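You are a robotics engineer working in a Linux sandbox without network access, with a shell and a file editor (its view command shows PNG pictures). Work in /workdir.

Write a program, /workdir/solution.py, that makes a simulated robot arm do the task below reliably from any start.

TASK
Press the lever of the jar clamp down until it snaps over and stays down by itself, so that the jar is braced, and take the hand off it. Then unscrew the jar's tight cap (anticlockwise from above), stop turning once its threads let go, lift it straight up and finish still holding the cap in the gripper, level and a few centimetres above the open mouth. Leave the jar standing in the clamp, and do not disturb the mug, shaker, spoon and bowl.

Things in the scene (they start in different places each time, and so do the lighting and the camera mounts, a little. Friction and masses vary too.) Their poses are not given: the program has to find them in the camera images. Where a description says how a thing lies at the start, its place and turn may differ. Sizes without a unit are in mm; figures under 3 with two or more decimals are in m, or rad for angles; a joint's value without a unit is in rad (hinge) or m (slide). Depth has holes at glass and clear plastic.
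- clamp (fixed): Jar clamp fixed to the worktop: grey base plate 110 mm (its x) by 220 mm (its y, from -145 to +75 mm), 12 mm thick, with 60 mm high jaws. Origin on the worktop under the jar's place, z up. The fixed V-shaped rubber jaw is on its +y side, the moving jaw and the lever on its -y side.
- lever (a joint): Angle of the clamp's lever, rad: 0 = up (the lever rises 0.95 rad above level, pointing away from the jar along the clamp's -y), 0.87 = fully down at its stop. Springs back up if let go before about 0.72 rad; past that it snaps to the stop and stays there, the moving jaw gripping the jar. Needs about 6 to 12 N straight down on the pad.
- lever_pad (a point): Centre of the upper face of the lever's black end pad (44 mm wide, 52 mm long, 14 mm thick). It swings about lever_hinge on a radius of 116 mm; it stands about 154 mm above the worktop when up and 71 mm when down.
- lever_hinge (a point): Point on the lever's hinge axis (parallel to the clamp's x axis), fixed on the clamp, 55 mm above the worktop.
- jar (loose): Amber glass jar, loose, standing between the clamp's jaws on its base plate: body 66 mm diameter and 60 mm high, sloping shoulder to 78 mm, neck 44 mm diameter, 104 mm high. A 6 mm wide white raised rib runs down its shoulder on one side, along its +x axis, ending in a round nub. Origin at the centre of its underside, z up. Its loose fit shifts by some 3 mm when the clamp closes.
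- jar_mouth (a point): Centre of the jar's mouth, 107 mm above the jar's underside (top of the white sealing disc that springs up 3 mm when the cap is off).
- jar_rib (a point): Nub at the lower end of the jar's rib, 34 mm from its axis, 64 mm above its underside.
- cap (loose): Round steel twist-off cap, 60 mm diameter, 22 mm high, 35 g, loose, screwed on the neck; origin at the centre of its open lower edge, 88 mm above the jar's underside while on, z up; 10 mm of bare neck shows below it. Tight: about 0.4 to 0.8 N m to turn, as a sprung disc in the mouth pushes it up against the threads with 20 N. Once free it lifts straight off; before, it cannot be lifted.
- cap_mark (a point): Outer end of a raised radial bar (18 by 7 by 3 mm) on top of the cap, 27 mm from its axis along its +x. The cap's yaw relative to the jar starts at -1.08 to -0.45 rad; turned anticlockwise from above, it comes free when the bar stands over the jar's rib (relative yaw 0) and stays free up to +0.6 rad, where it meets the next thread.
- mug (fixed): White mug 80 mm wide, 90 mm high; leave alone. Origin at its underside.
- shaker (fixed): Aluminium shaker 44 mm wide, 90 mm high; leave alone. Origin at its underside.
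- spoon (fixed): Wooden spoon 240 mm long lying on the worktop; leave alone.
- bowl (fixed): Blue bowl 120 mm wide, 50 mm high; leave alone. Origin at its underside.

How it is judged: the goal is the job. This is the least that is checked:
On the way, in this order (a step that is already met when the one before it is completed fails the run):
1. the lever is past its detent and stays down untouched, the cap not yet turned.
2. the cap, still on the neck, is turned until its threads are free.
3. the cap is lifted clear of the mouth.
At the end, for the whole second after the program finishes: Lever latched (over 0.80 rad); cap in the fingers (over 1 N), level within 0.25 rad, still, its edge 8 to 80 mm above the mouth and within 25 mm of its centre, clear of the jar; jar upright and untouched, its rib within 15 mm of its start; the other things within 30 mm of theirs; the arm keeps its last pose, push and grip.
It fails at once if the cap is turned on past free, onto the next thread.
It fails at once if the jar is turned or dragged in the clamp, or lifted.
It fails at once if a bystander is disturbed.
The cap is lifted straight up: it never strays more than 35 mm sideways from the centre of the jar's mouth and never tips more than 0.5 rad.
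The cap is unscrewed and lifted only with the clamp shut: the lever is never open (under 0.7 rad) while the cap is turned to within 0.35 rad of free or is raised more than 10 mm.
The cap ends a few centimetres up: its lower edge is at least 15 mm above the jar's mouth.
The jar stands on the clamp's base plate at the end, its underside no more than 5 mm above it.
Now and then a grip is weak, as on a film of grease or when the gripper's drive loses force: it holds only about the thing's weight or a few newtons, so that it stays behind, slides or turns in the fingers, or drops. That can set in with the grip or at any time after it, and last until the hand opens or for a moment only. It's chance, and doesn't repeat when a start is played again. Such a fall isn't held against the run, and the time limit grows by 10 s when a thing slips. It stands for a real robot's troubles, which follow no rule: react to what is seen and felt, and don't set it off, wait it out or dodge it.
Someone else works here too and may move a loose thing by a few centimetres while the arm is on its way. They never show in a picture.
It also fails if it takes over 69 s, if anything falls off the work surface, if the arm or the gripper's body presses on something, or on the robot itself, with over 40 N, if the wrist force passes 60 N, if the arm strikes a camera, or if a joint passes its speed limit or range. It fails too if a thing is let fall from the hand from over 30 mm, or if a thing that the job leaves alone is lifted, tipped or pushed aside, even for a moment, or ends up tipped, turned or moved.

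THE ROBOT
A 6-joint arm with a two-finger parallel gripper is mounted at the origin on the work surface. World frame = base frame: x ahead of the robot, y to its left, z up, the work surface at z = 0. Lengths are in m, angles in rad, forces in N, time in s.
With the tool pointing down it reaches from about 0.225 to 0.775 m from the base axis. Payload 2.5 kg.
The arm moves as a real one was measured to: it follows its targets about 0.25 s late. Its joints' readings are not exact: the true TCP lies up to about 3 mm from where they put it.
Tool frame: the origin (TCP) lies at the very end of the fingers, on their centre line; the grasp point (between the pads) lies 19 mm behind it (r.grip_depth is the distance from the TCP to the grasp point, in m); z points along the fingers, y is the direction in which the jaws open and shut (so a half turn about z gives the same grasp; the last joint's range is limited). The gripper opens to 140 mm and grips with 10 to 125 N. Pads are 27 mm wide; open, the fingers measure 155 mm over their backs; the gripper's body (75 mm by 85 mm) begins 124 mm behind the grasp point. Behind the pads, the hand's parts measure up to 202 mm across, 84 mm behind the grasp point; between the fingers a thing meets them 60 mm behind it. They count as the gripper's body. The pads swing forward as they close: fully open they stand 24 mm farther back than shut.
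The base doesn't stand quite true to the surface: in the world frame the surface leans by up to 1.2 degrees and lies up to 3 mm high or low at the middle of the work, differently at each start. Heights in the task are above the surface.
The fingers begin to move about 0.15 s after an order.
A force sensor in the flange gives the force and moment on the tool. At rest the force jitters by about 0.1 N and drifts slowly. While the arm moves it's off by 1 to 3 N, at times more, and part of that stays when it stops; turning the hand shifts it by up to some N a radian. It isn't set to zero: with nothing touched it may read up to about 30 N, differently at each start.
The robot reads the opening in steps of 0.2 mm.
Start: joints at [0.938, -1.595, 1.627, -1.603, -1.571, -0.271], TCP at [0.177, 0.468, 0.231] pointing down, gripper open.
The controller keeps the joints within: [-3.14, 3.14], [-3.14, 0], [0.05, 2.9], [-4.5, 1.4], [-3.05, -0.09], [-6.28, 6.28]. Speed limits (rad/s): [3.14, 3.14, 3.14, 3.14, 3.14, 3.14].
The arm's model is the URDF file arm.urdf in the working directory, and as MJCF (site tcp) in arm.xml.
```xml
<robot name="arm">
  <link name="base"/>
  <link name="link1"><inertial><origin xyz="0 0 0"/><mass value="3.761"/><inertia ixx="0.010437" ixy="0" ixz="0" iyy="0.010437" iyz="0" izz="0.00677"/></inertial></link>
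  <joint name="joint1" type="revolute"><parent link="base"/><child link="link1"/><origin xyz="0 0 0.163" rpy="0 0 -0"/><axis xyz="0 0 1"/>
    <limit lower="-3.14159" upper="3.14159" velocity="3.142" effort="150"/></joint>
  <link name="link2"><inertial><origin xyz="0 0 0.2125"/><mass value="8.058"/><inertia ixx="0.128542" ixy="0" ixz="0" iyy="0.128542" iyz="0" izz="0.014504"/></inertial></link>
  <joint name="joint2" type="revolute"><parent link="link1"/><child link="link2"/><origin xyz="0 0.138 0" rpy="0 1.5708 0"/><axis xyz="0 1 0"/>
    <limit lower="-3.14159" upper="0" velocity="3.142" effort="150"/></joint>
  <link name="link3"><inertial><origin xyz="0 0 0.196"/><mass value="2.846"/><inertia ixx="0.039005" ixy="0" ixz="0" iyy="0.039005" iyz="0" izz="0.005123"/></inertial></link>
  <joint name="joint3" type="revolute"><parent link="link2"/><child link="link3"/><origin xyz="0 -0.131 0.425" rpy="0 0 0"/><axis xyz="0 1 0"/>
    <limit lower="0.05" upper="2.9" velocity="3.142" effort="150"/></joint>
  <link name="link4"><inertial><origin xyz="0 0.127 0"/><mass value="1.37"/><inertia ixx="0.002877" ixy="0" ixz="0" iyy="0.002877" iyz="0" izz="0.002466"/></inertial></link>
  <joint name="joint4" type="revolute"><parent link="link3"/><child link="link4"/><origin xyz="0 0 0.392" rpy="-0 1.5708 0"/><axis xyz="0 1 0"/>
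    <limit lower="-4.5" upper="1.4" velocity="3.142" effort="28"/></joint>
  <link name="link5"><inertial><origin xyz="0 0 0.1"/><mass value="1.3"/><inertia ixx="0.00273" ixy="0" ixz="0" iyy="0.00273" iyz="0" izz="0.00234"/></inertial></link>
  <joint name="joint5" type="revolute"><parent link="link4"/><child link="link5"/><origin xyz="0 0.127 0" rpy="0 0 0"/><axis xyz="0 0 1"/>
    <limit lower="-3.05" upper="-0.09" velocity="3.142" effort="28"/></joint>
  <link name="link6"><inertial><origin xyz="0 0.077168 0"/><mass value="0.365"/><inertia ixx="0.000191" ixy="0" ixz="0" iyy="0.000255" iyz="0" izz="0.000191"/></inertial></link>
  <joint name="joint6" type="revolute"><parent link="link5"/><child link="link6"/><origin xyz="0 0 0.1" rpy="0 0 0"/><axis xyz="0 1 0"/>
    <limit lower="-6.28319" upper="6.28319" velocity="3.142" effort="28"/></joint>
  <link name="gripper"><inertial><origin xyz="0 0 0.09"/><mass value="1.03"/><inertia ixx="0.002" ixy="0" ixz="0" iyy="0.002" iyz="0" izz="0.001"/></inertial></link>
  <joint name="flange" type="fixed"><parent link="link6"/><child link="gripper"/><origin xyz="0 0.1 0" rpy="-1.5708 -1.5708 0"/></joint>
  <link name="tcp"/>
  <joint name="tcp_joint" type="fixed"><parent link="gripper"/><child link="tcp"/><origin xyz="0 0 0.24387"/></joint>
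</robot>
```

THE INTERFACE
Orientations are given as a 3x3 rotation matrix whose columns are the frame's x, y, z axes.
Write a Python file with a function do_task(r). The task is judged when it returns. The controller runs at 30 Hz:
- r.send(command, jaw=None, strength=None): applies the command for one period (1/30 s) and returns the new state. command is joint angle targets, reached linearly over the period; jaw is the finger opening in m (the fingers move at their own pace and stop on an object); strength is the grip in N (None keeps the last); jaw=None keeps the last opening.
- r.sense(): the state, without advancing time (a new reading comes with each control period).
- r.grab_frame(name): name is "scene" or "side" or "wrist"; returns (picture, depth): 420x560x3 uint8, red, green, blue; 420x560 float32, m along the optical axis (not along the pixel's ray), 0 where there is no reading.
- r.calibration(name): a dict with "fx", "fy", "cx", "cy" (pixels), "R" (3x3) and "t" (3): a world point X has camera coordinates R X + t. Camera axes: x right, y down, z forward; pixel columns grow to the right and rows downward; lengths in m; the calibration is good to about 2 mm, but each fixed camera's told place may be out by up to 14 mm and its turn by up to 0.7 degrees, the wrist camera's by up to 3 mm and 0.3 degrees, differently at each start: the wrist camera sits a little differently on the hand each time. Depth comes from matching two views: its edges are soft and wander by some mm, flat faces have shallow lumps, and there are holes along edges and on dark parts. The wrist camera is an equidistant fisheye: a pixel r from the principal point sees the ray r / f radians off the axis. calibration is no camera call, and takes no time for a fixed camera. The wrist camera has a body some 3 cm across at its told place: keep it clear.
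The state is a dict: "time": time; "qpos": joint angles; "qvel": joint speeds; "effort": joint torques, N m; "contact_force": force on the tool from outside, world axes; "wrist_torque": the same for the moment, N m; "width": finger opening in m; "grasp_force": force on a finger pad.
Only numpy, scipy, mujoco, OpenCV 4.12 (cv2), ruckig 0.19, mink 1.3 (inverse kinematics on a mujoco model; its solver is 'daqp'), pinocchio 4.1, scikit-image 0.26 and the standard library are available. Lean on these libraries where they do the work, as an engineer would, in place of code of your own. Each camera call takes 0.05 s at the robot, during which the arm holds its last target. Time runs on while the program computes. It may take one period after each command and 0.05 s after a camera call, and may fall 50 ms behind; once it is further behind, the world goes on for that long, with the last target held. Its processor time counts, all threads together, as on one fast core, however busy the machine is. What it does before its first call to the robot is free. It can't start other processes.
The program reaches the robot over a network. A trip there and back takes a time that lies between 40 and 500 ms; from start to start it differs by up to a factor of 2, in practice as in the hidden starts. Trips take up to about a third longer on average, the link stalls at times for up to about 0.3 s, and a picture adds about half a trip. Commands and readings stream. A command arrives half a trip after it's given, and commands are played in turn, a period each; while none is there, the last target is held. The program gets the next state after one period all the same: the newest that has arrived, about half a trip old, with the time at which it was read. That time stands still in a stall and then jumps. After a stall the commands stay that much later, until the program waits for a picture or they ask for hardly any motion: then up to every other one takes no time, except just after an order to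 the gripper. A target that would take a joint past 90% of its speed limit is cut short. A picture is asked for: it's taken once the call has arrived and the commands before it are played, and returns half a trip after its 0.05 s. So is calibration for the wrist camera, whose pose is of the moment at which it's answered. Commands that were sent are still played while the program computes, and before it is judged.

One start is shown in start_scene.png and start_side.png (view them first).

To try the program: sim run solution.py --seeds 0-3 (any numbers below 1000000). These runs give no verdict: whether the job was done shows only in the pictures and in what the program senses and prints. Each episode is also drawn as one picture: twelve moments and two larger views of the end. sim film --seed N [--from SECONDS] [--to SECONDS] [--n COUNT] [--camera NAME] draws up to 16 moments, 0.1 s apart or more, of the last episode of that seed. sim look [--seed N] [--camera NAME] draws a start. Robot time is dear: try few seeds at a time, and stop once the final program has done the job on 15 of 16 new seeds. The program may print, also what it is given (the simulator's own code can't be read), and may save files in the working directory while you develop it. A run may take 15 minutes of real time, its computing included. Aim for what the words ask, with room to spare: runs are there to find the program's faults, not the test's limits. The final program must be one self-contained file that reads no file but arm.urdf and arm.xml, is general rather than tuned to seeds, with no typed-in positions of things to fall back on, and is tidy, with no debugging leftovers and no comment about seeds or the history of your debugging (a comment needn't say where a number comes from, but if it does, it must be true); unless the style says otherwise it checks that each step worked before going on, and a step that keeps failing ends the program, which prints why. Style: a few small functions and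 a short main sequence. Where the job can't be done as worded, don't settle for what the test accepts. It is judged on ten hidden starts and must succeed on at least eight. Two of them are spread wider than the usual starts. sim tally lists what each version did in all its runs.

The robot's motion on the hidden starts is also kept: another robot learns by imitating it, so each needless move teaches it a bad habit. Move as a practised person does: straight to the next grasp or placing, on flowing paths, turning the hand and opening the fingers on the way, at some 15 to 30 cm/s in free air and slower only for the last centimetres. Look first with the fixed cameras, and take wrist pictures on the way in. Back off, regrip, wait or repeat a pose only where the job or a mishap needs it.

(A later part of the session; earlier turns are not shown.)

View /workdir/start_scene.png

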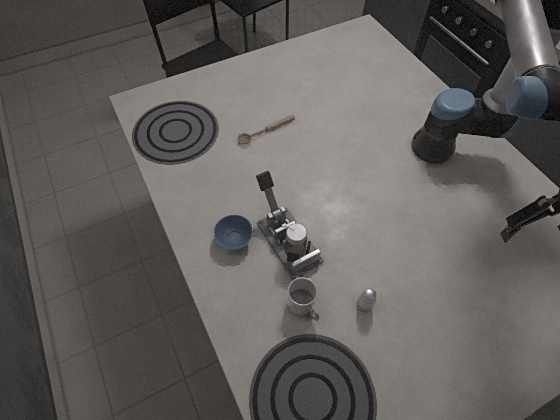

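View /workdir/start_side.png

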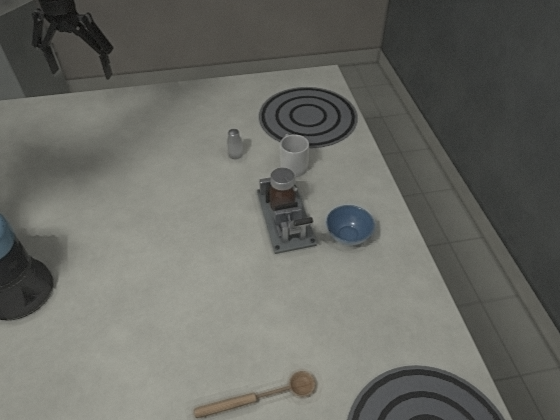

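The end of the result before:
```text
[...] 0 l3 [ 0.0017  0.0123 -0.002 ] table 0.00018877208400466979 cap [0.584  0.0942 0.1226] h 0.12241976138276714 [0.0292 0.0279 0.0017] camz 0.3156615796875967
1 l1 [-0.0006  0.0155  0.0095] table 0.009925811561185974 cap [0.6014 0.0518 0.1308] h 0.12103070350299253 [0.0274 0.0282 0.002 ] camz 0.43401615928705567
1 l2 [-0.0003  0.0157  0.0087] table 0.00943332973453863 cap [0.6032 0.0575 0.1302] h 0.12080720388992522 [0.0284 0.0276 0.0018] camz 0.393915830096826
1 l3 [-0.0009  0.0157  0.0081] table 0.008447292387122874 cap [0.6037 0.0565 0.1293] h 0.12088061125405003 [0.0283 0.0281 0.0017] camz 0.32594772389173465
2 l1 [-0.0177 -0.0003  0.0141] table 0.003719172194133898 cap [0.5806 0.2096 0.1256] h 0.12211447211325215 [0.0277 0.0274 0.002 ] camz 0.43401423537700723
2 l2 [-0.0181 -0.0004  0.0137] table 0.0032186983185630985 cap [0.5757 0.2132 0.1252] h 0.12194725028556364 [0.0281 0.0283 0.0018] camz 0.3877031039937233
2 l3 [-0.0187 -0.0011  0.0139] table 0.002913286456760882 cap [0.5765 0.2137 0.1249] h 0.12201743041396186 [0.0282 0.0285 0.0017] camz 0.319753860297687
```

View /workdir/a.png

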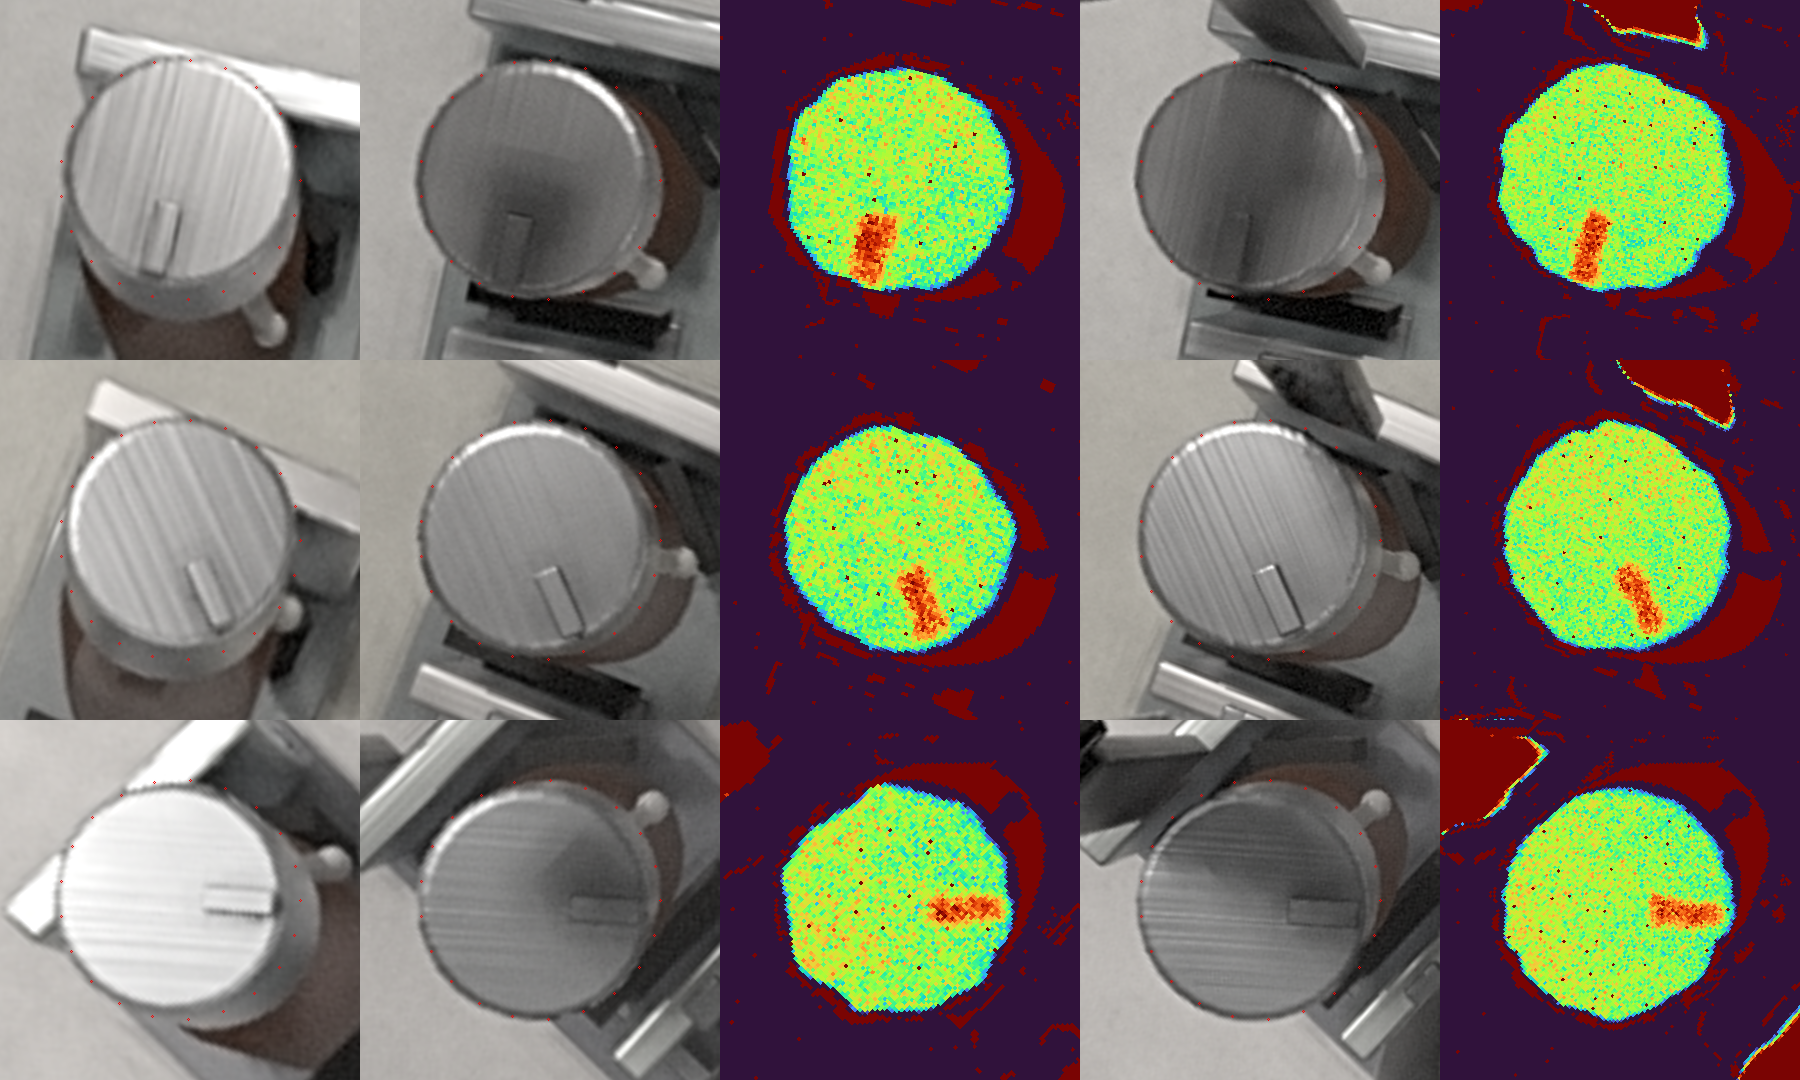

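```bash
cd /workdir; cat >> lib.py <<'E'
def capfit(f,c,guess,co):
    im,dp=f;X=cloud(dp,c,True);ok=dp>0;V=X[ok];g=im.mean(2)[ok]
    V=V-np.outer(V[:,:2]@co[:2]+co[2],[0,0,1])
    d=np.linalg.norm(V[:,:2]-guess[:2],axis=1);z=np.median(V[(d<.02)&(V[:,2]<.15),2])
    T=V[(d<.045)&(abs(V[:,2]-z)<.004)];cc=T.mean(0);cc[2]=z
    D=V-cc;r=np.hypot(D[:,0],D[:,1]);a=np.arctan2(D[:,1],D[:,0])
    m=(r>.01)&(r<.026)&(D[:,2]>.0015)&(D[:,2]<.006);bar=np.angle(np.exp(1j*a[m]).mean())
    m&=abs(np.angle(np.exp(1j*(a-bar))))<.4;bar=np.angle(np.exp(1j*a[m]).mean())
    m=(r>.028)&(r<.039)&(D[:,2]>-.047)&(D[:,2]<-.034)&(g>70)
    hst,e=np.histogram(a[m],63,(-np.pi,np.pi));rib=e[np.argmax(ndimage.gaussian_filter1d(hst*1.,1,mode='wrap'))]+.05
    cc[2]+=cc[:2]@co[:2]+co[2]
    return cc,bar,rib
E
cat lib.py > probe2.py; cat >> probe2.py <<'E'
import pickle,os
def do_task(r):
    a=Arm(r); d={}
    def look(n):
        f=r.grab_frame('wrist'); s1=r.sense(); c=r.calibration('wrist'); d[n]=(f,c,s1); return f,c
    cap,pad,_=[np.mean(x,0) for x in zip(*[find(r.grab_frame(n)[1],r.calibration(n)) for n in('scene','side')])]
    u=cap-pad; yaw=np.arctan2(u[1],u[0])-np.pi/2; ex=heading(yaw); ey=heading(yaw+np.pi/2)
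    p=pad+.035*ey-.015*ex; p[2]=.21
    a.move([np.r_[p,yaw,0,0]],.3,jaw=0.,strength=40); a.hold(.4)
    f,c=look('l1'); cap,pad,co=find(f[1],c,True)
    u=cap-pad; yaw=np.arctan2(u[1],u[0])-np.pi/2; ex=heading(yaw); ey=heading(yaw+np.pi/2)
    z=lambda p:p[:2]@co[:2]+co[2]
    o=[yaw,co[1],-co[0]]
    hinge=pad+ey*.060; hinge[2]=z(hinge)+.055
    arc=[np.r_[hinge+.116*(-ey*np.cos(t)+[0,0,np.sin(t)])+.008*ey,o] for t in np.linspace(1.15,.2,7)]
    a.move(arc,.12); a.hold(.3)
    top=cap.copy(); top[2]=z(cap)+.15
    up=a.pose.copy(); up[2]=.18
    a.move([up,np.r_[top,o]],.25,jaw=.09); a.hold(.5); f,c=look('l2')
    cc,bar,rib=capfit(f,c,cap,co); print(cc,bar,rib,bar-rib,yaw)
    a.move([np.r_[cc-[0,0,.028],o]],.1); a.hold(.5); look('l3'); d['t0']=len(a.log)
    a.hold(.1);F0=a.state['contact_force']
    a.hold(1.5,jaw=.04,strength=10); look('l4')
    def comply(n,dyaw=0,**k):
        for _ in range(n):
            F=a.state['contact_force']-F0
            p=a.pose.copy()
            if np.linalg.norm(F)<35: p[3]+=dyaw
            p[:2]+=F[:2]*DT*1e-4
            a.step(p,**k)
    comply(30,strength=60); 
    for e in (ex,-ex,ey,-ey):
        p=a.pose.copy();p[:3]+=e*.0007;a.step(p);a.hold(.8)
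    T=(rib-bar)%(2*np.pi)+.2
    if .5<T<1.4:
        comply(int(T/.5/DT),.5*DT); comply(30); f,c=look('l5'); print(capfit(f,c,cc,co))
        p=a.pose.copy();p[2]+=.05
        for q in a.path([p],.04):
            a.step(q)
            if np.linalg.norm(a.state['contact_force']-F0)>30: print('stuck');break
        a.hold(.5); look('l6')
    d['log']=np.array(a.log); d['co']=co; d['cap']=cc; d['pad']=pad
    pickle.dump(d,open(f'data/q{int(cc[1]*1000)}.pkl','wb'))
E
sim run probe2.py --seeds 3-5; cat > pl.py <<'E'
import pickle,sys,numpy as np
np.set_printoptions(linewidth=200,precision=2,suppress=True,threshold=99999)
for f in sys.argv[1:]:
    d=pickle.load(open(f,'rb'));L=d['log'][d['t0']:];L0=L[0].copy();print(f)
    y=L[:,8];F=L[:,9:12]-L0[9:12]
    print(np.c_[L[:,0],(L[:,1:4]-L0[1:4])*1000,L[:,4]-L0[4],(L[:,5:8]-L0[1:4])*1000,y-L0[4],F[:,0]*np.cos(y)+F[:,1]*np.sin(y),-F[:,0]*np.sin(y)+F[:,1]*np.cos(y),F[:,2],L[:,12:15]-L0[12:15],L[:,15]*1000,L[:,16]][::5])
E
python pl.py data/q*
```

```text
seed 3: ran (23.21 s)
  peaks (forces smoothed over 0.04 s; joint_speed as a share of its limit): {'wrist_N': 10.01, 'joint_speed': 0.24}
  printed:
    [ 0.58261636 -0.02086409  0.12197684] -1.1787632420302463 -0.2990658503988655 -0.8796973916313808 0.16662912251019768
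    (array([ 0.58127689, -0.01729358,  0.12181732]), np.float64(-1.1601874090451347), np.float64(-0.2990658503988655))
seed 4: ran (24.18 s, 0.05 s of it while the program computed)
  peaks (forces smoothed over 0.04 s; joint_speed as a share of its limit): {'wrist_N': 26.24, 'joint_speed': 0.23}
  printed:
    [0.58337651 0.04994059 0.12556291] -1.302827278288025 -0.3987989505128276 -0.9040283277751975 0.04724396014286558
    (array([0.58295081, 0.0527113 , 0.12622496]), np.float64(-0.22937384107777553), np.float64(-0.19933275028490388))
seed 5: ran (23.33 s)
  peaks (forces smoothed over 0.04 s; joint_speed as a share of its limit): {'wrist_N': 27.16, 'joint_speed': 0.22}
  printed:
    [0.57911961 0.14151691 0.12225505] -1.9709384948172923 -0.8974644510826357 -1.0734740437346566 -0.31392924841264813
    (array([0.58033911, 0.1467839 , 0.1235878 ]), np.float64(-0.7408691429005569), np.float64(-0.3987989505128276))
seed 3 drawn, picture: /workdir/pics/film_12_3.png
seed 4 drawn, picture: /workdir/pics/film_12_4.png
seed 5 drawn, picture: /workdir/pics/film_12_5.png
3 run
data/q-20.pkl
[[10.08  0.    0.    0.    0.    0.   -0.    0.05 -0.    0.    0.    0.    0.    0.    0.   89.94  0.  ]
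 [10.25  0.    0.    0.    0.    0.01 -0.    0.02 -0.    0.    0.03 -0.08 -0.01  0.01  0.01 89.94  0.  ]
 [10.42  0.    0.    0.    0.    0.   -0.    0.   -0.   -0.06 -0.16  0.21 -0.01 -0.    0.01 87.63  0.  ]
 [10.58  0.    0.    0.    0.    0.    0.18  0.12  0.   -0.55  1.6   2.46  0.52  0.42  0.03 59.29 10.83]
 [10.75  0.    0.    0.    0.    0.02  0.2   0.11  0.    0.41  1.75  0.73  0.54  0.07  0.04 59.29 10.74]
 [10.91  0.    0.    0.    0.   -0.02  0.21 -0.02  0.    0.39  1.37  0.32  0.46  0.07  0.01 60.06  1.6 ]
 [11.08  0.    0.    0.    0.   -0.02  0.22 -0.02  0.    0.47  1.61  0.07  0.45  0.06  0.01 60.06  1.51]
 [11.25  0.    0.    0.    0.   -0.02  0.22 -0.02  0.    0.08  1.68  0.22  0.46  0.06  0.02 60.06  1.5 ]
 [11.42  0.    0.    0.    0.   -0.02  0.22 -0.02  0.    0.25  1.38  0.18  0.48  0.06  0.02 60.06  1.5 ]
 [11.58  0.    0.    0.    0.   -0.02  0.22 -0.03  0.    0.01  1.7   0.15  0.46  0.06  0.03 60.06  1.5 ]
 [12.02 -0.    0.02  0.    0.   -0.02  0.22 -0.02  0.    0.12  1.65  0.21  0.49  0.06  0.03 60.06  1.51]
 [12.19 -0.01  0.04  0.    0.   -0.02  0.23 -0.02  0.    0.32  1.63  0.22  0.49  0.06  0.01 60.06  1.5 ]
 [12.37 -0.01  0.07  0.    0.   -0.03  0.23 -0.03  0.    0.21  1.36  0.24  0.46  0.05  0.02 60.06  1.5 ]
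 [12.53 -0.01  0.09  0.    0.   -0.03  0.24 -0.02  0.    0.13  1.62  0.02  0.41  0.05  0.02 60.06  1.49]
 [12.68 -0.02  0.12  0.    0.   -0.03  0.25 -0.02  0.    0.38  1.32 -0.04  0.37  0.03  0.02 60.06  1.48]
 [12.87 -0.02  0.14  0.    0.   -0.03  0.25 -0.02  0.    0.15  1.08  0.02  0.34  0.04  0.02 60.06  1.48]
 [12.99  0.67  0.26  0.    0.   -0.03  0.27 -0.02  0.    0.22  1.19 -0.17  0.31  0.02  0.01 60.06  1.47]
 [13.2   0.67  0.26  0.    0.    0.17  0.31 -0.03  0.   -0.1   1.07  0.04  0.27  0.11  0.02 60.06  1.47]
 [13.36  0.67  0.26  0.    0.    0.47  0.35 -0.03  0.   -0.07  1.   -0.08  0.28  0.11  0.01 60.06  1.47]
 [13.53  0.67  0.26  0.    0.    0.58  0.39 -0.04  0.    0.09  0.96 -0.25  0.26  0.11  0.03 60.06  1.47]
 [13.7   0.67  0.26  0.    0.    0.61  0.39 -0.04  0.    0.1   1.06 -0.23  0.26  0.1   0.03 60.06  1.47]
 [13.85 -0.02  0.15  0.    0.    0.62  0.39 -0.04  0.   -0.15  0.9  -0.18  0.26  0.11  0.02 60.06  1.47]
 [14.03 -0.02  0.15  0.    0.    0.45  0.29 -0.02 -0.    0.02  0.78 -0.14  0.2   0.    0.03 60.06  1.46]
 [14.2  -0.02  0.15  0.    0.    0.13  0.24 -0.01  0.    0.22  0.99 -0.54  0.17 -0.    0.01 60.06  1.46]
 [14.37 -0.02  0.15  0.    0.    0.02  0.22 -0.   -0.    0.47  0.82 -0.25  0.16 -0.    0.01 60.06  1.47]
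 [14.53 -0.02  0.15  0.    0.   -0.01  0.22 -0.01  0.    0.57  0.86 -0.57  0.16 -0.02  0.01 60.06  1.51]
 [14.68 -0.14  0.84  0.    0.   -0.02  0.21 -0.   -0.    0.23  0.85 -0.29  0.16 -0.    0.01 60.06  1.51]
 [14.85 -0.14  0.84  0.    0.   -0.04  0.36  0.01  0.    0.02 -0.11 -0.3  -0.12 -0.04  0.02 60.06  1.52]
 [14.93 -0.14  0.84  0.    0.   -0.06  0.41  0.02 -0.    0.1  -0.98 -0.31 -0.4  -0.07  0.01 60.06  1.55]
 [15.19 -0.14  0.84  0.    0.   -0.07  0.47  0.05 -0.    0.27 -1.96 -0.51 -0.69 -0.13  0.   60.06  1.63]
 [15.36 -0.14  0.84  0.    0.   -0.08  0.48  0.05 -0.   -0.06 -2.13 -0.36 -0.73 -0.12  0.01 60.06  1.64]
 [15.53 -0.02  0.15  0.    0.   -0.08  0.49  0.06 -0.    0.08 -2.1  -0.41 -0.75 -0.12  0.01 60.06  1.65]
 [15.68 -0.02  0.15  0.    0.   -0.07  0.36  0.05 -0.    0.14 -1.38 -0.24 -0.52 -0.05  0.   60.06  1.58]
 [15.87 -0.02  0.15  0.    0.   -0.04  0.26  0.02 -0.    0.28  0.13 -0.17 -0.01  0.03  0.02 60.06  1.48]
 [16.03 -0.02  0.15  0.    0.   -0.04  0.24  0.   -0.    0.17  0.48  0.02  0.12  0.04  0.03 60.06  1.48]
 [16.19 -0.02  0.15  0.    0.   -0.03  0.23  0.    0.    0.26  0.5   0.08  0.15  0.04  0.   60.06  1.48]
 [16.37 -0.02  0.15  0.    0.05 -0.03  0.23 -0.    0.    0.26  0.63  0.04  0.18  0.04  0.02 60.06  1.49]
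 [16.52 -0.03  0.16  0.    0.13 -0.04  0.24 -0.01  0.01  0.01  0.44 -0.32  0.22  0.05  0.01 60.06  1.27]
 [16.68 -0.03  0.17  0.    0.22 -0.05  0.31 -0.03  0.05  0.19  1.01 -0.3   0.39  0.09  0.02 59.75  1.45]
 [16.87 -0.04  0.2   0.    0.3  -0.11  0.46 -0.07  0.13  0.35  2.95 -0.6   0.71  0.21  0.02 59.14  1.51]
 [17.03 -0.05  0.25  0.    0.38 -0.17  0.6  -0.11  0.21  0.66  3.34  0.53  0.92  0.33 -0.01 59.75  1.63]
 [17.19 -0.07  0.31  0.    0.47 -0.21  0.65 -0.13  0.29  1.25  3.56  0.05  0.9   0.41  0.01 60.37  1.51]
 [17.36 -0.08  0.36  0.    0.55 -0.26  0.68 -0.15  0.38  0.13  3.06  0.07  0.87  0.5   0.02 60.83  1.51]
 [17.53 -0.11  0.41  0.    0.63 -0.29  0.7  -0.15  0.46  0.17  3.02 -0.74  0.76  0.53  0.02 60.83  1.4 ]
 [17.7  -0.14  0.45  0.    0.72 -0.28  0.66 -0.13  0.55  1.76  2.84  0.3   0.69  0.54 -0.01 60.83  1.34]
 [17.86 -0.17  0.51  0.    0.8  -0.49  0.89 -0.24  0.63  1.    5.79 -0.26  1.08  1.01 -0.   60.83  2.21]
 [18.02 -0.21  0.57  0.    0.88 -0.44  0.79 -0.19  0.71  0.12  3.21  0.12  0.67  0.75 -0.   61.91  1.51]
 [18.2  -0.25  0.6   0.    0.97 -0.5   0.82 -0.2   0.8   0.58  2.64 -0.12  0.6   0.79  0.01 62.06  1.49]
 [18.37 -0.28  0.65  0.    1.05 -0.5   0.8  -0.18  0.88  1.16  3.09  0.01  0.42  0.64  0.   62.06  1.16]
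 [18.52 -0.32  0.68  0.    1.07 -0.55  0.81 -0.17  0.96  1.78  2.83  0.14  0.48  0.89 -0.02 62.06  1.51]
 [18.7  -0.38  0.74  0.    1.07 -0.78  0.93 -0.29  1.03  1.81  5.74 -0.6   0.58  1.3  -0.01 62.06  2.12]
 [18.86 -0.44  0.79  0.    1.07 -0.7   0.89 -0.22  1.06  1.83  3.66 -0.38  0.39  0.95 -0.01 62.52  1.52]
 [19.02 -0.49  0.83  0.    1.07 -0.73  0.93 -0.21  1.06  1.14  3.07 -0.12  0.36  0.89 -0.01 62.52  1.42]
 [19.18 -0.54  0.87  0.    1.07 -0.76  0.94 -0.2   1.07  0.92  3.2  -0.21  0.32  0.81 -0.   62.52  1.29]
 [19.36 -0.59  0.9   0.    1.07 -0.8   0.97 -0.18  1.07  0.71  3.41  0.07  0.31  0.89 -0.02 62.52  1.39]
 [19.8  -0.6   0.91  1.83  1.07 -0.96  1.06 -0.21  1.07  0.77  3.61 -0.07  0.3   0.96 -0.01 62.06  1.51]
 [19.97 -0.6   0.91  8.42  1.07 -1.05  1.09  0.04  1.07  0.97  4.13 -0.15  0.34  0.99 -0.   61.91  1.56]
 [20.13 -0.6   0.91 15.09  1.07 -1.06  1.1   3.13  1.07  0.76  4.03 -0.9   0.36  1.08  0.01 61.91  1.7 ]
 [20.31 -0.6   0.91 21.76  1.07 -1.07  1.12  8.86  1.07  1.02  5.59 -1.02  0.43  1.22 -0.   61.91  1.9 ]
 [20.48 -0.6   0.91 28.42  1.07 -0.97  1.08 15.11  1.07  0.99  3.43 -0.81  0.34  0.96 -0.   62.37  1.49]
 [20.64 -0.6   0.91 35.09  1.07 -0.83  1.01 21.74  1.07  1.2   2.7  -0.76  0.22  0.65  0.01 60.52  0.97]
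 [20.81 -0.6   0.91 41.76  1.07 -0.56  0.9  28.52  1.07  1.07  0.52 -0.69  0.02  0.02 -0.   40.04  0.  ]
 [20.96 -0.6   0.91 48.32  1.07 -0.56  0.9  34.52  1.07  1.49  0.58 -0.13  0.02  0.01 -0.   40.04  0.  ]
 [21.13 -0.6   0.91 50.    1.07 -0.56  0.9  41.5   1.07  1.5   0.41 -0.09  0.02  0.02 -0.   40.04  0.  ]
 [21.28 -0.6   0.91 50.    1.07 -0.52  0.88 46.57  1.07  1.03  1.    0.11  0.01  0.02 -0.01 40.04  0.  ]
 [21.47 -0.6   0.91 50.    1.07 -0.56  0.9  49.14  1.07  1.39  0.55 -0.36  0.01  0.02 -0.01 40.04  0.  ]]
data/q141.pkl
[[ 9.8   0.    0.    0.    0.    0.   -0.    0.04  0.    0.    0.    0.    0.    0.    0.   89.94  0.  ]
 [ 9.97  0.    0.    0.    0.   -0.   -0.    0.01  0.   -0.04  0.22 -0.25 -0.01 -0.   -0.02 89.94  0.  ]
 [10.14  0.    0.    0.    0.    0.    0.    0.01  0.    0.14  0.07 -0.55 -0.01 -0.01 -0.01 84.08  0.  ]
 [10.31  0.    0.    0.    0.    0.19  0.36  0.26  0.   -0.43  2.07  1.89  0.83 -0.14 -0.01 59.44 11.17]
 [10.47  0.    0.    0.    0.    0.19  0.37  0.26  0.   -0.31  2.15  1.76  0.83 -0.14 -0.01 59.44 11.17]
 [10.64  0.    0.    0.    0.    0.19  0.36  0.26  0.   -0.52  2.11  1.69  0.83 -0.14 -0.02 59.44 11.17]
 [10.79  0.    0.    0.    0.    0.19  0.36  0.26  0.   -0.14  2.22  1.84  0.8  -0.14 -0.02 59.44 11.17]
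 [10.97  0.    0.    0.    0.    0.19  0.37  0.26  0.   -0.24  2.2   1.62  0.83 -0.13 -0.01 59.44 11.17]
 [11.14  0.    0.    0.    0.    0.2   0.36  0.26  0.   -0.35  2.22  1.85  0.81 -0.15 -0.   59.44 11.17]
 [11.29  0.    0.    0.    0.    0.19  0.36  0.26  0.   -0.44  2.12  2.1   0.81 -0.15 -0.01 59.44 11.17]
 [11.74  0.    0.02  0.    0.    0.29  0.38  0.38  0.   -3.19  0.11 15.8   0.83  1.15  0.02 56.98 62.56]
 [11.9  -0.03  0.04  0.    0.    0.31  0.37  0.64  0.   -2.14  0.91  6.62  0.77  0.5   0.03 56.83 61.68]
 [12.08 -0.06  0.07  0.    0.    0.31  0.38  0.65  0.   -2.16  1.02  6.57  0.75  0.46  0.03 56.98 61.68]
 [12.24 -0.09  0.09  0.    0.    0.31  0.38  0.64  0.   -2.06  0.83  6.54  0.72  0.38  0.01 56.83 61.68]
 [12.4  -0.12  0.11  0.    0.    0.3   0.38  0.65  0.   -1.68  0.84  6.46  0.68  0.32  0.02 56.83 61.68]
 [12.58 -0.14  0.13  0.    0.    0.29  0.39  0.64  0.   -1.5   0.84  6.07  0.64  0.24  0.02 56.83 61.67]
 [12.74  0.52 -0.08  0.    0.    0.29  0.39  0.65  0.   -1.39  1.04  6.09  0.6   0.18  0.03 56.83 61.67]
 [12.91  0.52 -0.08  0.    0.    0.36  0.33  0.64  0.   -3.04  0.37  7.04  0.64  0.83  0.04 56.98 61.73]
 [13.07  0.52 -0.08  0.    0.    0.44  0.3   0.63  0.   -5.02 -0.38  8.63  0.67  1.48  0.06 56.98 61.85]
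 [13.25  0.52 -0.08  0.    0.    0.48  0.3   0.62  0.   -5.76 -0.67  8.86  0.68  1.7   0.06 56.98 61.87]
 [13.41  0.52 -0.08  0.    0.    0.48  0.29  0.61  0.   -5.75 -0.6   8.93  0.68  1.76  0.06 56.98 61.88]
 [13.57 -0.15  0.14  0.    0.    0.48  0.3   0.62  0.   -5.86 -0.74  8.84  0.67  1.78  0.07 56.98 61.88]
 [13.72 -0.15  0.14  0.    0.    0.41  0.35  0.63  0.   -4.39  0.01  7.82  0.62  1.24  0.04 56.98 61.8 ]
 [13.91 -0.15  0.14  0.    0.    0.32  0.39  0.65  0.   -1.65  0.59  6.38  0.61  0.39  0.02 56.98 61.66]
 [14.07 -0.15  0.14  0.    0.    0.3   0.4   0.65  0.   -0.86  0.7   6.11  0.59  0.16  0.03 56.83 61.63]
 [14.24 -0.15  0.14  0.    0.    0.29  0.4   0.65  0.   -0.88  0.9   5.95  0.57  0.08  0.02 56.83 61.63]
 [14.41  0.07  0.8   0.    0.    0.29  0.4   0.65  0.   -0.7   0.96  5.94  0.58  0.07  0.01 56.83 61.63]
 [14.57  0.07  0.8   0.    0.    0.31  0.46  0.65  0.   -1.12 -0.91  6.56  0.09  0.37  0.04 56.98 61.68]
 [14.75  0.07  0.8   0.    0.    0.35  0.54  0.65 -0.   -1.74 -2.66  7.04 -0.38  0.67  0.06 56.98 61.73]
 [14.9   0.07  0.8   0.    0.    0.36  0.56  0.65 -0.   -1.75 -3.09  7.2  -0.49  0.77  0.08 56.98 61.74]
 [15.08  0.07  0.8   0.    0.    0.36  0.57  0.64 -0.   -1.9  -3.08  7.25 -0.53  0.79  0.07 56.98 61.75]
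 [15.24 -0.15  0.14  0.    0.    0.37  0.58  0.65 -0.   -2.06 -3.14  7.58 -0.54  0.8   0.08 56.98 61.75]
 [15.41 -0.15  0.14  0.    0.    0.35  0.43  0.65 -0.   -1.39 -2.17  6.62 -0.21  0.5   0.08 56.98 61.69]
 [15.57 -0.15  0.14  0.    0.    0.32  0.36  0.66  0.   -0.83 -0.    6.16  0.24  0.17  0.04 56.98 61.64]
 [15.74 -0.15  0.14  0.    0.    0.31  0.34  0.65  0.   -0.74  0.38  5.56  0.39  0.06  0.03 56.83 61.62]
 [15.9  -0.15  0.14  0.    0.    0.31  0.34  0.65  0.   -0.66  0.33  5.69  0.44  0.06  0.04 56.83 61.62]
 [16.07 -0.15  0.14  0.    0.05  0.31  0.33  0.66  0.   -0.6   0.59  5.84  0.44  0.04  0.04 56.83 61.62]
 [16.24 -0.16  0.15  0.    0.13  0.33  0.37  0.65  0.01  0.24  1.21  5.    0.59 -0.13 -0.12 56.83 61.62]
 [16.42 -0.14  0.18  0.    0.22  0.38  0.54  0.67  0.06  0.51  2.58  5.58  1.04 -0.37 -0.1  56.83 61.58]
 [16.57 -0.12  0.23  0.    0.3   0.42  0.75  0.68  0.13  1.21  5.45  3.93  1.55 -0.54 -0.1  56.83 61.56]
 [16.74 -0.08  0.32  0.    0.38  0.47  1.02  0.69  0.21  1.53  6.6   5.14  2.11 -0.74 -0.08 56.83 61.54]
 [16.92 -0.06  0.44  0.    0.47  0.48  1.4   0.7   0.3   1.98  8.4   4.88  2.85 -0.71 -0.06 56.83 61.56]
 [17.08 -0.03  0.59  0.    0.55  0.46  1.76  0.71  0.39  2.4  10.58  5.76  3.47 -0.58 -0.01 56.83 61.59]
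 [17.24  0.01  0.77  0.    0.63  0.45  2.11  0.72  0.46  3.78 11.94  5.16  3.94 -0.54 -0.01 56.83 61.61]
 [17.4   0.02  0.98  0.    0.72  0.43  2.43  0.73  0.54  2.99 13.38  6.23  4.31 -0.32  0.05 56.83 61.64]
 [17.58  0.02  1.21  0.    0.8   0.38  2.8   0.74  0.64  3.89 13.98  6.63  4.68 -0.04  0.05 56.83 61.7 ]
 [17.74  0.    1.46  0.    0.88  0.34  3.14  0.77  0.71  5.13 14.61  6.23  4.97  0.23  0.1  56.83 61.76]
 [17.92 -0.03  1.72  0.    0.97  0.25  3.54  0.82  0.8   5.64 15.36  8.83  5.31  0.68  0.12 56.83 61.91]
 [18.07 -0.08  1.99  0.    1.05  0.2   3.87  0.92  0.88  5.57 16.04 11.01  5.44  1.17  0.2  56.83 62.08]
 [18.24 -0.17  2.27  0.    1.13  0.28  4.19  1.25  0.97  5.66 17.77 17.01  5.54  1.63  0.24 56.83 62.54]
 [18.42 -0.26  2.57  0.    1.22  0.67  4.6   1.82  1.05  8.63 16.67 20.33  5.86  1.37  0.26 56.83 62.81]
 [18.57 -0.34  2.87  0.    1.27  0.52  4.92  1.82  1.13 10.03 16.64 20.07  5.98  1.58  0.27 56.98 62.81]
 [18.75 -0.45  3.17  0.    1.27  0.34  5.27  1.78  1.21 10.22 16.39 19.91  5.95  1.83  0.31 56.98 62.8 ]
 [18.91 -0.56  3.47  0.    1.27  0.2   5.46  1.74  1.25 10.19 16.58 20.62  5.7   1.95  0.32 56.98 62.79]
 [19.08 -0.68  3.76  0.    1.27  0.12  5.59  1.73  1.26  9.   15.32 20.09  5.26  1.88  0.32 56.98 62.76]
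 [19.25 -0.8   4.02  0.    1.27  0.06  5.7   1.74  1.27  8.51 14.54 19.98  4.86  1.75  0.32 56.98 62.76]
 [19.42 -0.91  4.27  0.    1.27  0.01  5.8   1.74  1.27  8.05 13.12 19.88  4.46  1.5   0.33 56.98 62.71]
 [19.85 -0.97  4.41  0.25  1.27 -0.08  5.99  1.75  1.27  6.96 10.56 18.96  3.71  1.12  0.36 56.98 62.66]
 [20.02 -0.97  4.41  5.76  1.27 -0.09  6.    1.8   1.27  6.98 10.24 19.08  3.64  1.05  0.38 56.98 62.63]
 [20.18 -0.97  4.41 12.42  1.27 -0.19  5.98  3.38  1.27  7.    9.97 16.7   3.58  0.91  0.37 56.98 62.54]
 [20.34 -0.97  4.41 19.09  1.27 -1.02  5.79  6.34  1.27  7.79  6.95 -2.27  3.15 -0.28  0.4  56.83 60.98]
 [20.52 -0.97  4.41 25.76  1.27 -1.08  5.66 12.95  1.27  7.13  7.49 -1.73  2.85 -0.07  0.39 56.83 61.  ]
 [20.68 -0.97  4.41 32.42  1.27 -0.99  4.58 19.18  1.27 -0.62  3.08 -1.18  0.11  0.13  0.42 56.83 61.07]
 [20.85 -0.97  4.41 39.09  1.27 -0.95  4.41 25.69  1.27  0.02  2.78 -0.55  0.12  0.12  0.42 56.83 61.07]
 [21.02 -0.97  4.41 45.76  1.27 -0.96  4.41 32.21  1.27 -0.45  3.13 -0.07  0.12  0.13  0.43 56.83 61.07]
 [21.19 -0.97  4.41 49.98  1.27 -0.95  4.41 39.16  1.27 -0.46  2.69 -0.31  0.11  0.12  0.44 56.83 61.07]
 [21.35 -0.97  4.41 50.    1.27 -0.92  4.41 45.14  1.27  0.94  3.23 -0.26  0.14  0.12  0.41 56.83 61.07]
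 [21.52 -0.97  4.41 50.    1.27 -0.93  4.41 48.53  1.27  0.02  2.68 -0.99  0.14  0.08  0.42 56.83 61.07]
 [21.69 -0.97  4.41 50.    1.27 -0.97  4.41 49.6   1.27  0.05  2.86 -1.06  0.13  0.11  0.41 56.83 61.07]]
data/q49.pkl
[[10.53  0.    0.    0.    0.    0.   -0.    0.03 -0.    0.    0.    0.    0.    0.    0.   89.94  0.  ]
 [10.69  0.    0.    0.    0.    0.   -0.    0.   -0.   -0.08  0.03 -0.    0.01  0.    0.02 89.94  0.  ]
 [10.86  0.    0.    0.    0.    0.01 -0.    0.01 -0.    0.07  0.09  0.06 -0.01 -0.01  0.02 89.94  0.  ]
 [11.04  0.    0.    0.    0.    0.05 -0.18  0.08 -0.   -1.76 -1.    2.25 -0.37  0.44  0.02 59.29 11.  ]
 [11.18  0.    0.    0.    0.    0.03 -0.18  0.12 -0.   -0.39 -0.91  1.75 -0.38  0.23  0.02 59.29 11.02]
 [11.38  0.    0.    0.    0.    0.04 -0.18  0.14 -0.   -0.66 -0.73  1.79 -0.39  0.23  0.03 59.29 11.02]
 [11.53  0.    0.    0.    0.    0.03 -0.18  0.12 -0.   -0.74 -0.65  1.59 -0.38  0.23  0.04 59.29 11.02]
 [11.7   0.    0.    0.    0.    0.03 -0.18  0.13 -0.   -0.74 -0.57  1.52 -0.38  0.23  0.01 59.29 11.02]
 [11.86  0.    0.    0.    0.    0.03 -0.18  0.12 -0.   -0.53 -0.68  1.88 -0.4   0.24  0.02 59.29 11.02]
 [12.03  0.    0.    0.    0.    0.03 -0.19  0.12 -0.   -0.66 -0.89  1.54 -0.4   0.23  0.02 59.29 11.02]
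 [12.6  -0.01 -0.01  0.    0.    0.03 -0.18  0.12 -0.   -0.48 -0.85  1.7  -0.39  0.23  0.02 59.29 11.02]
 [12.76 -0.04 -0.02  0.    0.    0.16 -0.2   0.51 -0.   -2.22 -0.56  6.84 -0.36  0.84  0.03 56.83 61.92]
 [12.92 -0.07 -0.03  0.    0.    0.16 -0.21  0.51 -0.   -2.43 -0.87  6.88 -0.35  0.82  0.03 56.83 61.92]
 [13.11 -0.11 -0.05  0.    0.    0.15 -0.22  0.51 -0.   -2.04 -0.85  6.5  -0.37  0.76  0.03 56.83 61.92]
 [13.27 -0.14 -0.06  0.    0.    0.14 -0.24  0.52 -0.   -1.98 -0.77  6.77 -0.38  0.65  0.02 56.83 61.92]
 [13.44 -0.17 -0.08  0.    0.    0.13 -0.26  0.52 -0.   -1.3  -0.76  6.47 -0.37  0.55  0.04 56.83 61.91]
 [13.61  0.52 -0.05  0.    0.    0.12 -0.28  0.52 -0.   -1.12 -0.84  6.14 -0.37  0.46  0.03 56.83 61.91]
 [13.78  0.52 -0.05  0.    0.    0.15 -0.29  0.51 -0.   -1.9  -0.67  6.45 -0.41  0.67  0.03 56.83 61.91]
 [13.94  0.52 -0.05  0.    0.    0.28 -0.24  0.5  -0.   -4.45 -0.73  8.47 -0.37  1.6   0.03 56.83 62.  ]
 [14.11  0.52 -0.05  0.    0.    0.34 -0.25  0.5  -0.   -5.37 -0.53  8.8  -0.37  1.94  0.02 56.83 62.07]
 [14.28  0.52 -0.05  0.    0.    0.35 -0.24  0.5  -0.   -5.67 -0.28  9.32 -0.37  2.03  0.03 56.83 62.09]
 [14.44 -0.18 -0.08  0.    0.    0.36 -0.25  0.51 -0.   -5.58 -0.54  9.19 -0.35  2.04  0.03 56.83 62.1 ]
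 [14.6  -0.18 -0.08  0.    0.    0.34 -0.25  0.51 -0.   -5.25 -0.58  8.83 -0.35  1.87  0.03 56.83 62.09]
 [14.78 -0.18 -0.08  0.    0.    0.18 -0.31  0.52 -0.   -2.04 -0.84  6.64 -0.4   0.83  0.02 56.83 62.  ]
 [14.94 -0.18 -0.08  0.    0.    0.14 -0.31  0.52 -0.   -1.08 -0.98  6.   -0.39  0.48  0.02 56.83 61.96]
 [15.11 -0.18 -0.08  0.    0.    0.12 -0.3   0.52 -0.   -0.65 -0.92  5.76 -0.4   0.37  0.04 56.83 61.94]
 [15.28 -0.21  0.61  0.    0.    0.12 -0.3   0.52 -0.   -0.54 -1.1   6.17 -0.39  0.33  0.01 56.83 61.94]
 [15.43 -0.21  0.61  0.    0.    0.12 -0.24  0.52 -0.   -0.57 -1.34  5.86 -0.51  0.32  0.04 56.83 61.92]
 [15.61 -0.21  0.61  0.    0.    0.1  -0.11  0.52 -0.   -0.46 -3.14  5.61 -1.08  0.3   0.06 56.83 61.84]
 [15.78 -0.21  0.61  0.    0.    0.11 -0.09  0.52 -0.   -0.32 -3.91  5.65 -1.31  0.3   0.06 56.83 61.84]
 [15.94 -0.21  0.61  0.    0.    0.11 -0.07  0.53 -0.   -0.58 -4.29  5.79 -1.38  0.29  0.07 56.83 61.84]
 [16.1  -0.18 -0.08  0.    0.    0.11 -0.07  0.53 -0.   -0.83 -4.29  5.71 -1.39  0.3   0.06 56.83 61.84]
 [16.27 -0.18 -0.08  0.    0.    0.11 -0.11  0.53 -0.   -0.58 -4.05  5.46 -1.34  0.29  0.07 56.83 61.84]
 [16.43 -0.18 -0.08  0.    0.    0.12 -0.24  0.53 -0.   -0.65 -2.17  5.87 -0.75  0.33  0.05 56.83 61.85]
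 [16.62 -0.18 -0.08  0.    0.    0.12 -0.29  0.52 -0.   -0.58 -1.26  5.72 -0.47  0.33  0.03 56.83 61.86]
 [16.77 -0.18 -0.08  0.    0.    0.12 -0.29  0.52 -0.   -0.45 -0.85  5.95 -0.4   0.32  0.02 56.83 61.86]
 [16.93 -0.18 -0.1   0.    0.05  0.12 -0.3   0.52 -0.   -0.39 -0.96  6.1  -0.4   0.31  0.01 56.83 61.86]
 [17.09 -0.19 -0.11  0.    0.13  0.12 -0.3   0.52  0.   -0.37 -0.78  5.93 -0.38  0.32 -0.04 56.83 61.83]
 [17.28 -0.2  -0.12  0.    0.22  0.16 -0.18  0.53  0.04 -0.21  0.41  5.9   0.    0.15 -0.1  56.83 61.81]
 [17.45 -0.2  -0.12  0.    0.3   0.17 -0.07  0.53  0.11  0.22  0.57  4.86  0.22  0.08 -0.11 56.83 61.8 ]
 [17.58 -0.2  -0.1   0.    0.38  0.16 -0.04  0.53  0.17  0.26  1.32  5.35  0.28  0.09 -0.1  56.83 61.8 ]
 [17.77 -0.19 -0.09  0.    0.47  0.16 -0.02  0.52  0.26  0.82  0.21  5.49  0.28  0.08 -0.11 56.83 61.8 ]
 [17.94 -0.2  -0.08  0.    0.55  0.13  0.02  0.52  0.35 -0.27  1.07  5.23  0.38  0.2  -0.1  56.83 61.82]
 [18.1  -0.21 -0.07  0.    0.63  0.11  0.15  0.53  0.43 -0.31  0.99  6.11  0.68  0.29 -0.12 56.83 61.85]
 [18.25 -0.23 -0.05  0.    0.72  0.06  0.37  0.52  0.5  -0.46  2.62  5.88  1.21  0.54 -0.17 56.83 61.9 ]
 [18.44 -0.27 -0.01  0.    0.8  -0.04  0.67  0.55  0.6  -0.23  4.95  8.61  1.8   1.01 -0.18 56.83 62.03]
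 [18.61 -0.33  0.06  0.    0.88 -0.14  0.9   0.6   0.68 -0.17  6.84 10.06  2.27  1.51 -0.2  56.83 62.19]
 [18.77 -0.42  0.16  0.    0.97 -0.21  1.14  0.73  0.76  0.56  8.78 13.39  2.73  2.07 -0.2  56.83 62.45]
 [18.95 -0.54  0.26  0.    1.05 -0.3   1.37  1.07  0.85 -0.44 11.45 20.05  3.17  3.37 -0.21 56.83 63.02]
 [19.1  -0.71  0.38  0.    1.1  -0.45  1.56  1.2   0.93  0.55 12.41 20.25  3.33  3.7  -0.22 56.83 63.1 ]
 [19.27 -0.88  0.51  0.    1.1  -0.67  1.78  1.16  1.01  1.87 13.54 20.27  3.59  3.93 -0.22 56.83 63.06]
 [19.43 -1.06  0.64  0.    1.1  -0.84  1.95  1.14  1.07  2.53 13.41 20.4   3.65  3.95 -0.21 56.83 63.05]
 [19.61 -1.25  0.78  0.    1.1  -0.98  2.04  1.15  1.09  2.97 12.73 20.25  3.53  3.8  -0.21 56.83 63.05]
 [19.77 -1.42  0.9   0.    1.1  -1.08  2.09  1.17  1.1   2.71 11.92 19.7   3.35  3.51 -0.2  56.83 63.  ]
 [19.94 -1.57  1.02  0.    1.1  -1.16  2.14  1.18  1.1   2.97 10.8  19.35  3.16  3.18 -0.18 56.83 62.96]
 [20.54 -1.66  1.09  0.25  1.1  -1.36  2.26  1.27  1.1   2.4   8.34 18.54  2.72  2.43 -0.13 56.83 62.9 ]
 [20.71 -1.66  1.09  5.76  1.1  -1.36  2.26  1.27  1.1   2.39  8.13 18.65  2.7   2.42 -0.13 56.83 62.89]
 [20.88 -1.66  1.09 12.42  1.1  -1.41  2.26  1.98  1.1   2.46  7.86 17.76  2.69  2.32 -0.1  56.83 62.85]
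 [21.04 -1.66  1.09 19.09  1.1  -2.08  2.01  4.59  1.1   1.04  3.61 -1.98  1.78  0.7  -0.04 56.83 61.28]
 [21.2  -1.66  1.09 25.76  1.1  -2.1   1.94  9.85  1.1   0.95  2.78 -1.64  1.67  0.83 -0.03 56.83 61.29]
 [21.38 -1.66  1.09 32.42  1.1  -1.98  1.71 16.48  1.1  -2.71 -1.69 -0.51 -0.05  0.    0.01 56.83 61.36]
 [21.52 -1.66  1.09 39.09  1.1  -1.65  1.11 22.22  1.1  -2.74 -0.84 -0.6  -0.07  0.02  0.01 56.83 61.36]
 [21.7  -1.66  1.09 45.76  1.1  -1.64  1.1  29.5   1.1  -3.23 -1.49 -0.51 -0.09 -0.    0.01 56.83 61.36]
 [21.88 -1.66  1.09 49.98  1.1  -1.64  1.09 36.48  1.1  -3.24 -1.17 -1.11 -0.09  0.02  0.   56.83 61.36]
 [22.04 -1.66  1.09 50.    1.1  -1.63  1.09 43.09  1.1  -1.87 -1.61 -0.74 -0.06  0.01  0.02 56.83 61.36]
 [22.21 -1.66  1.09 50.    1.1  -1.61  1.09 47.71  1.1  -2.49 -1.82 -1.05 -0.08  0.01  0.01 56.83 61.36]
 [22.37 -1.66  1.09 50.    1.1  -1.65  1.1  49.3   1.1  -2.   -2.14 -0.87 -0.08 -0.    0.01 56.83 61.36]]
```

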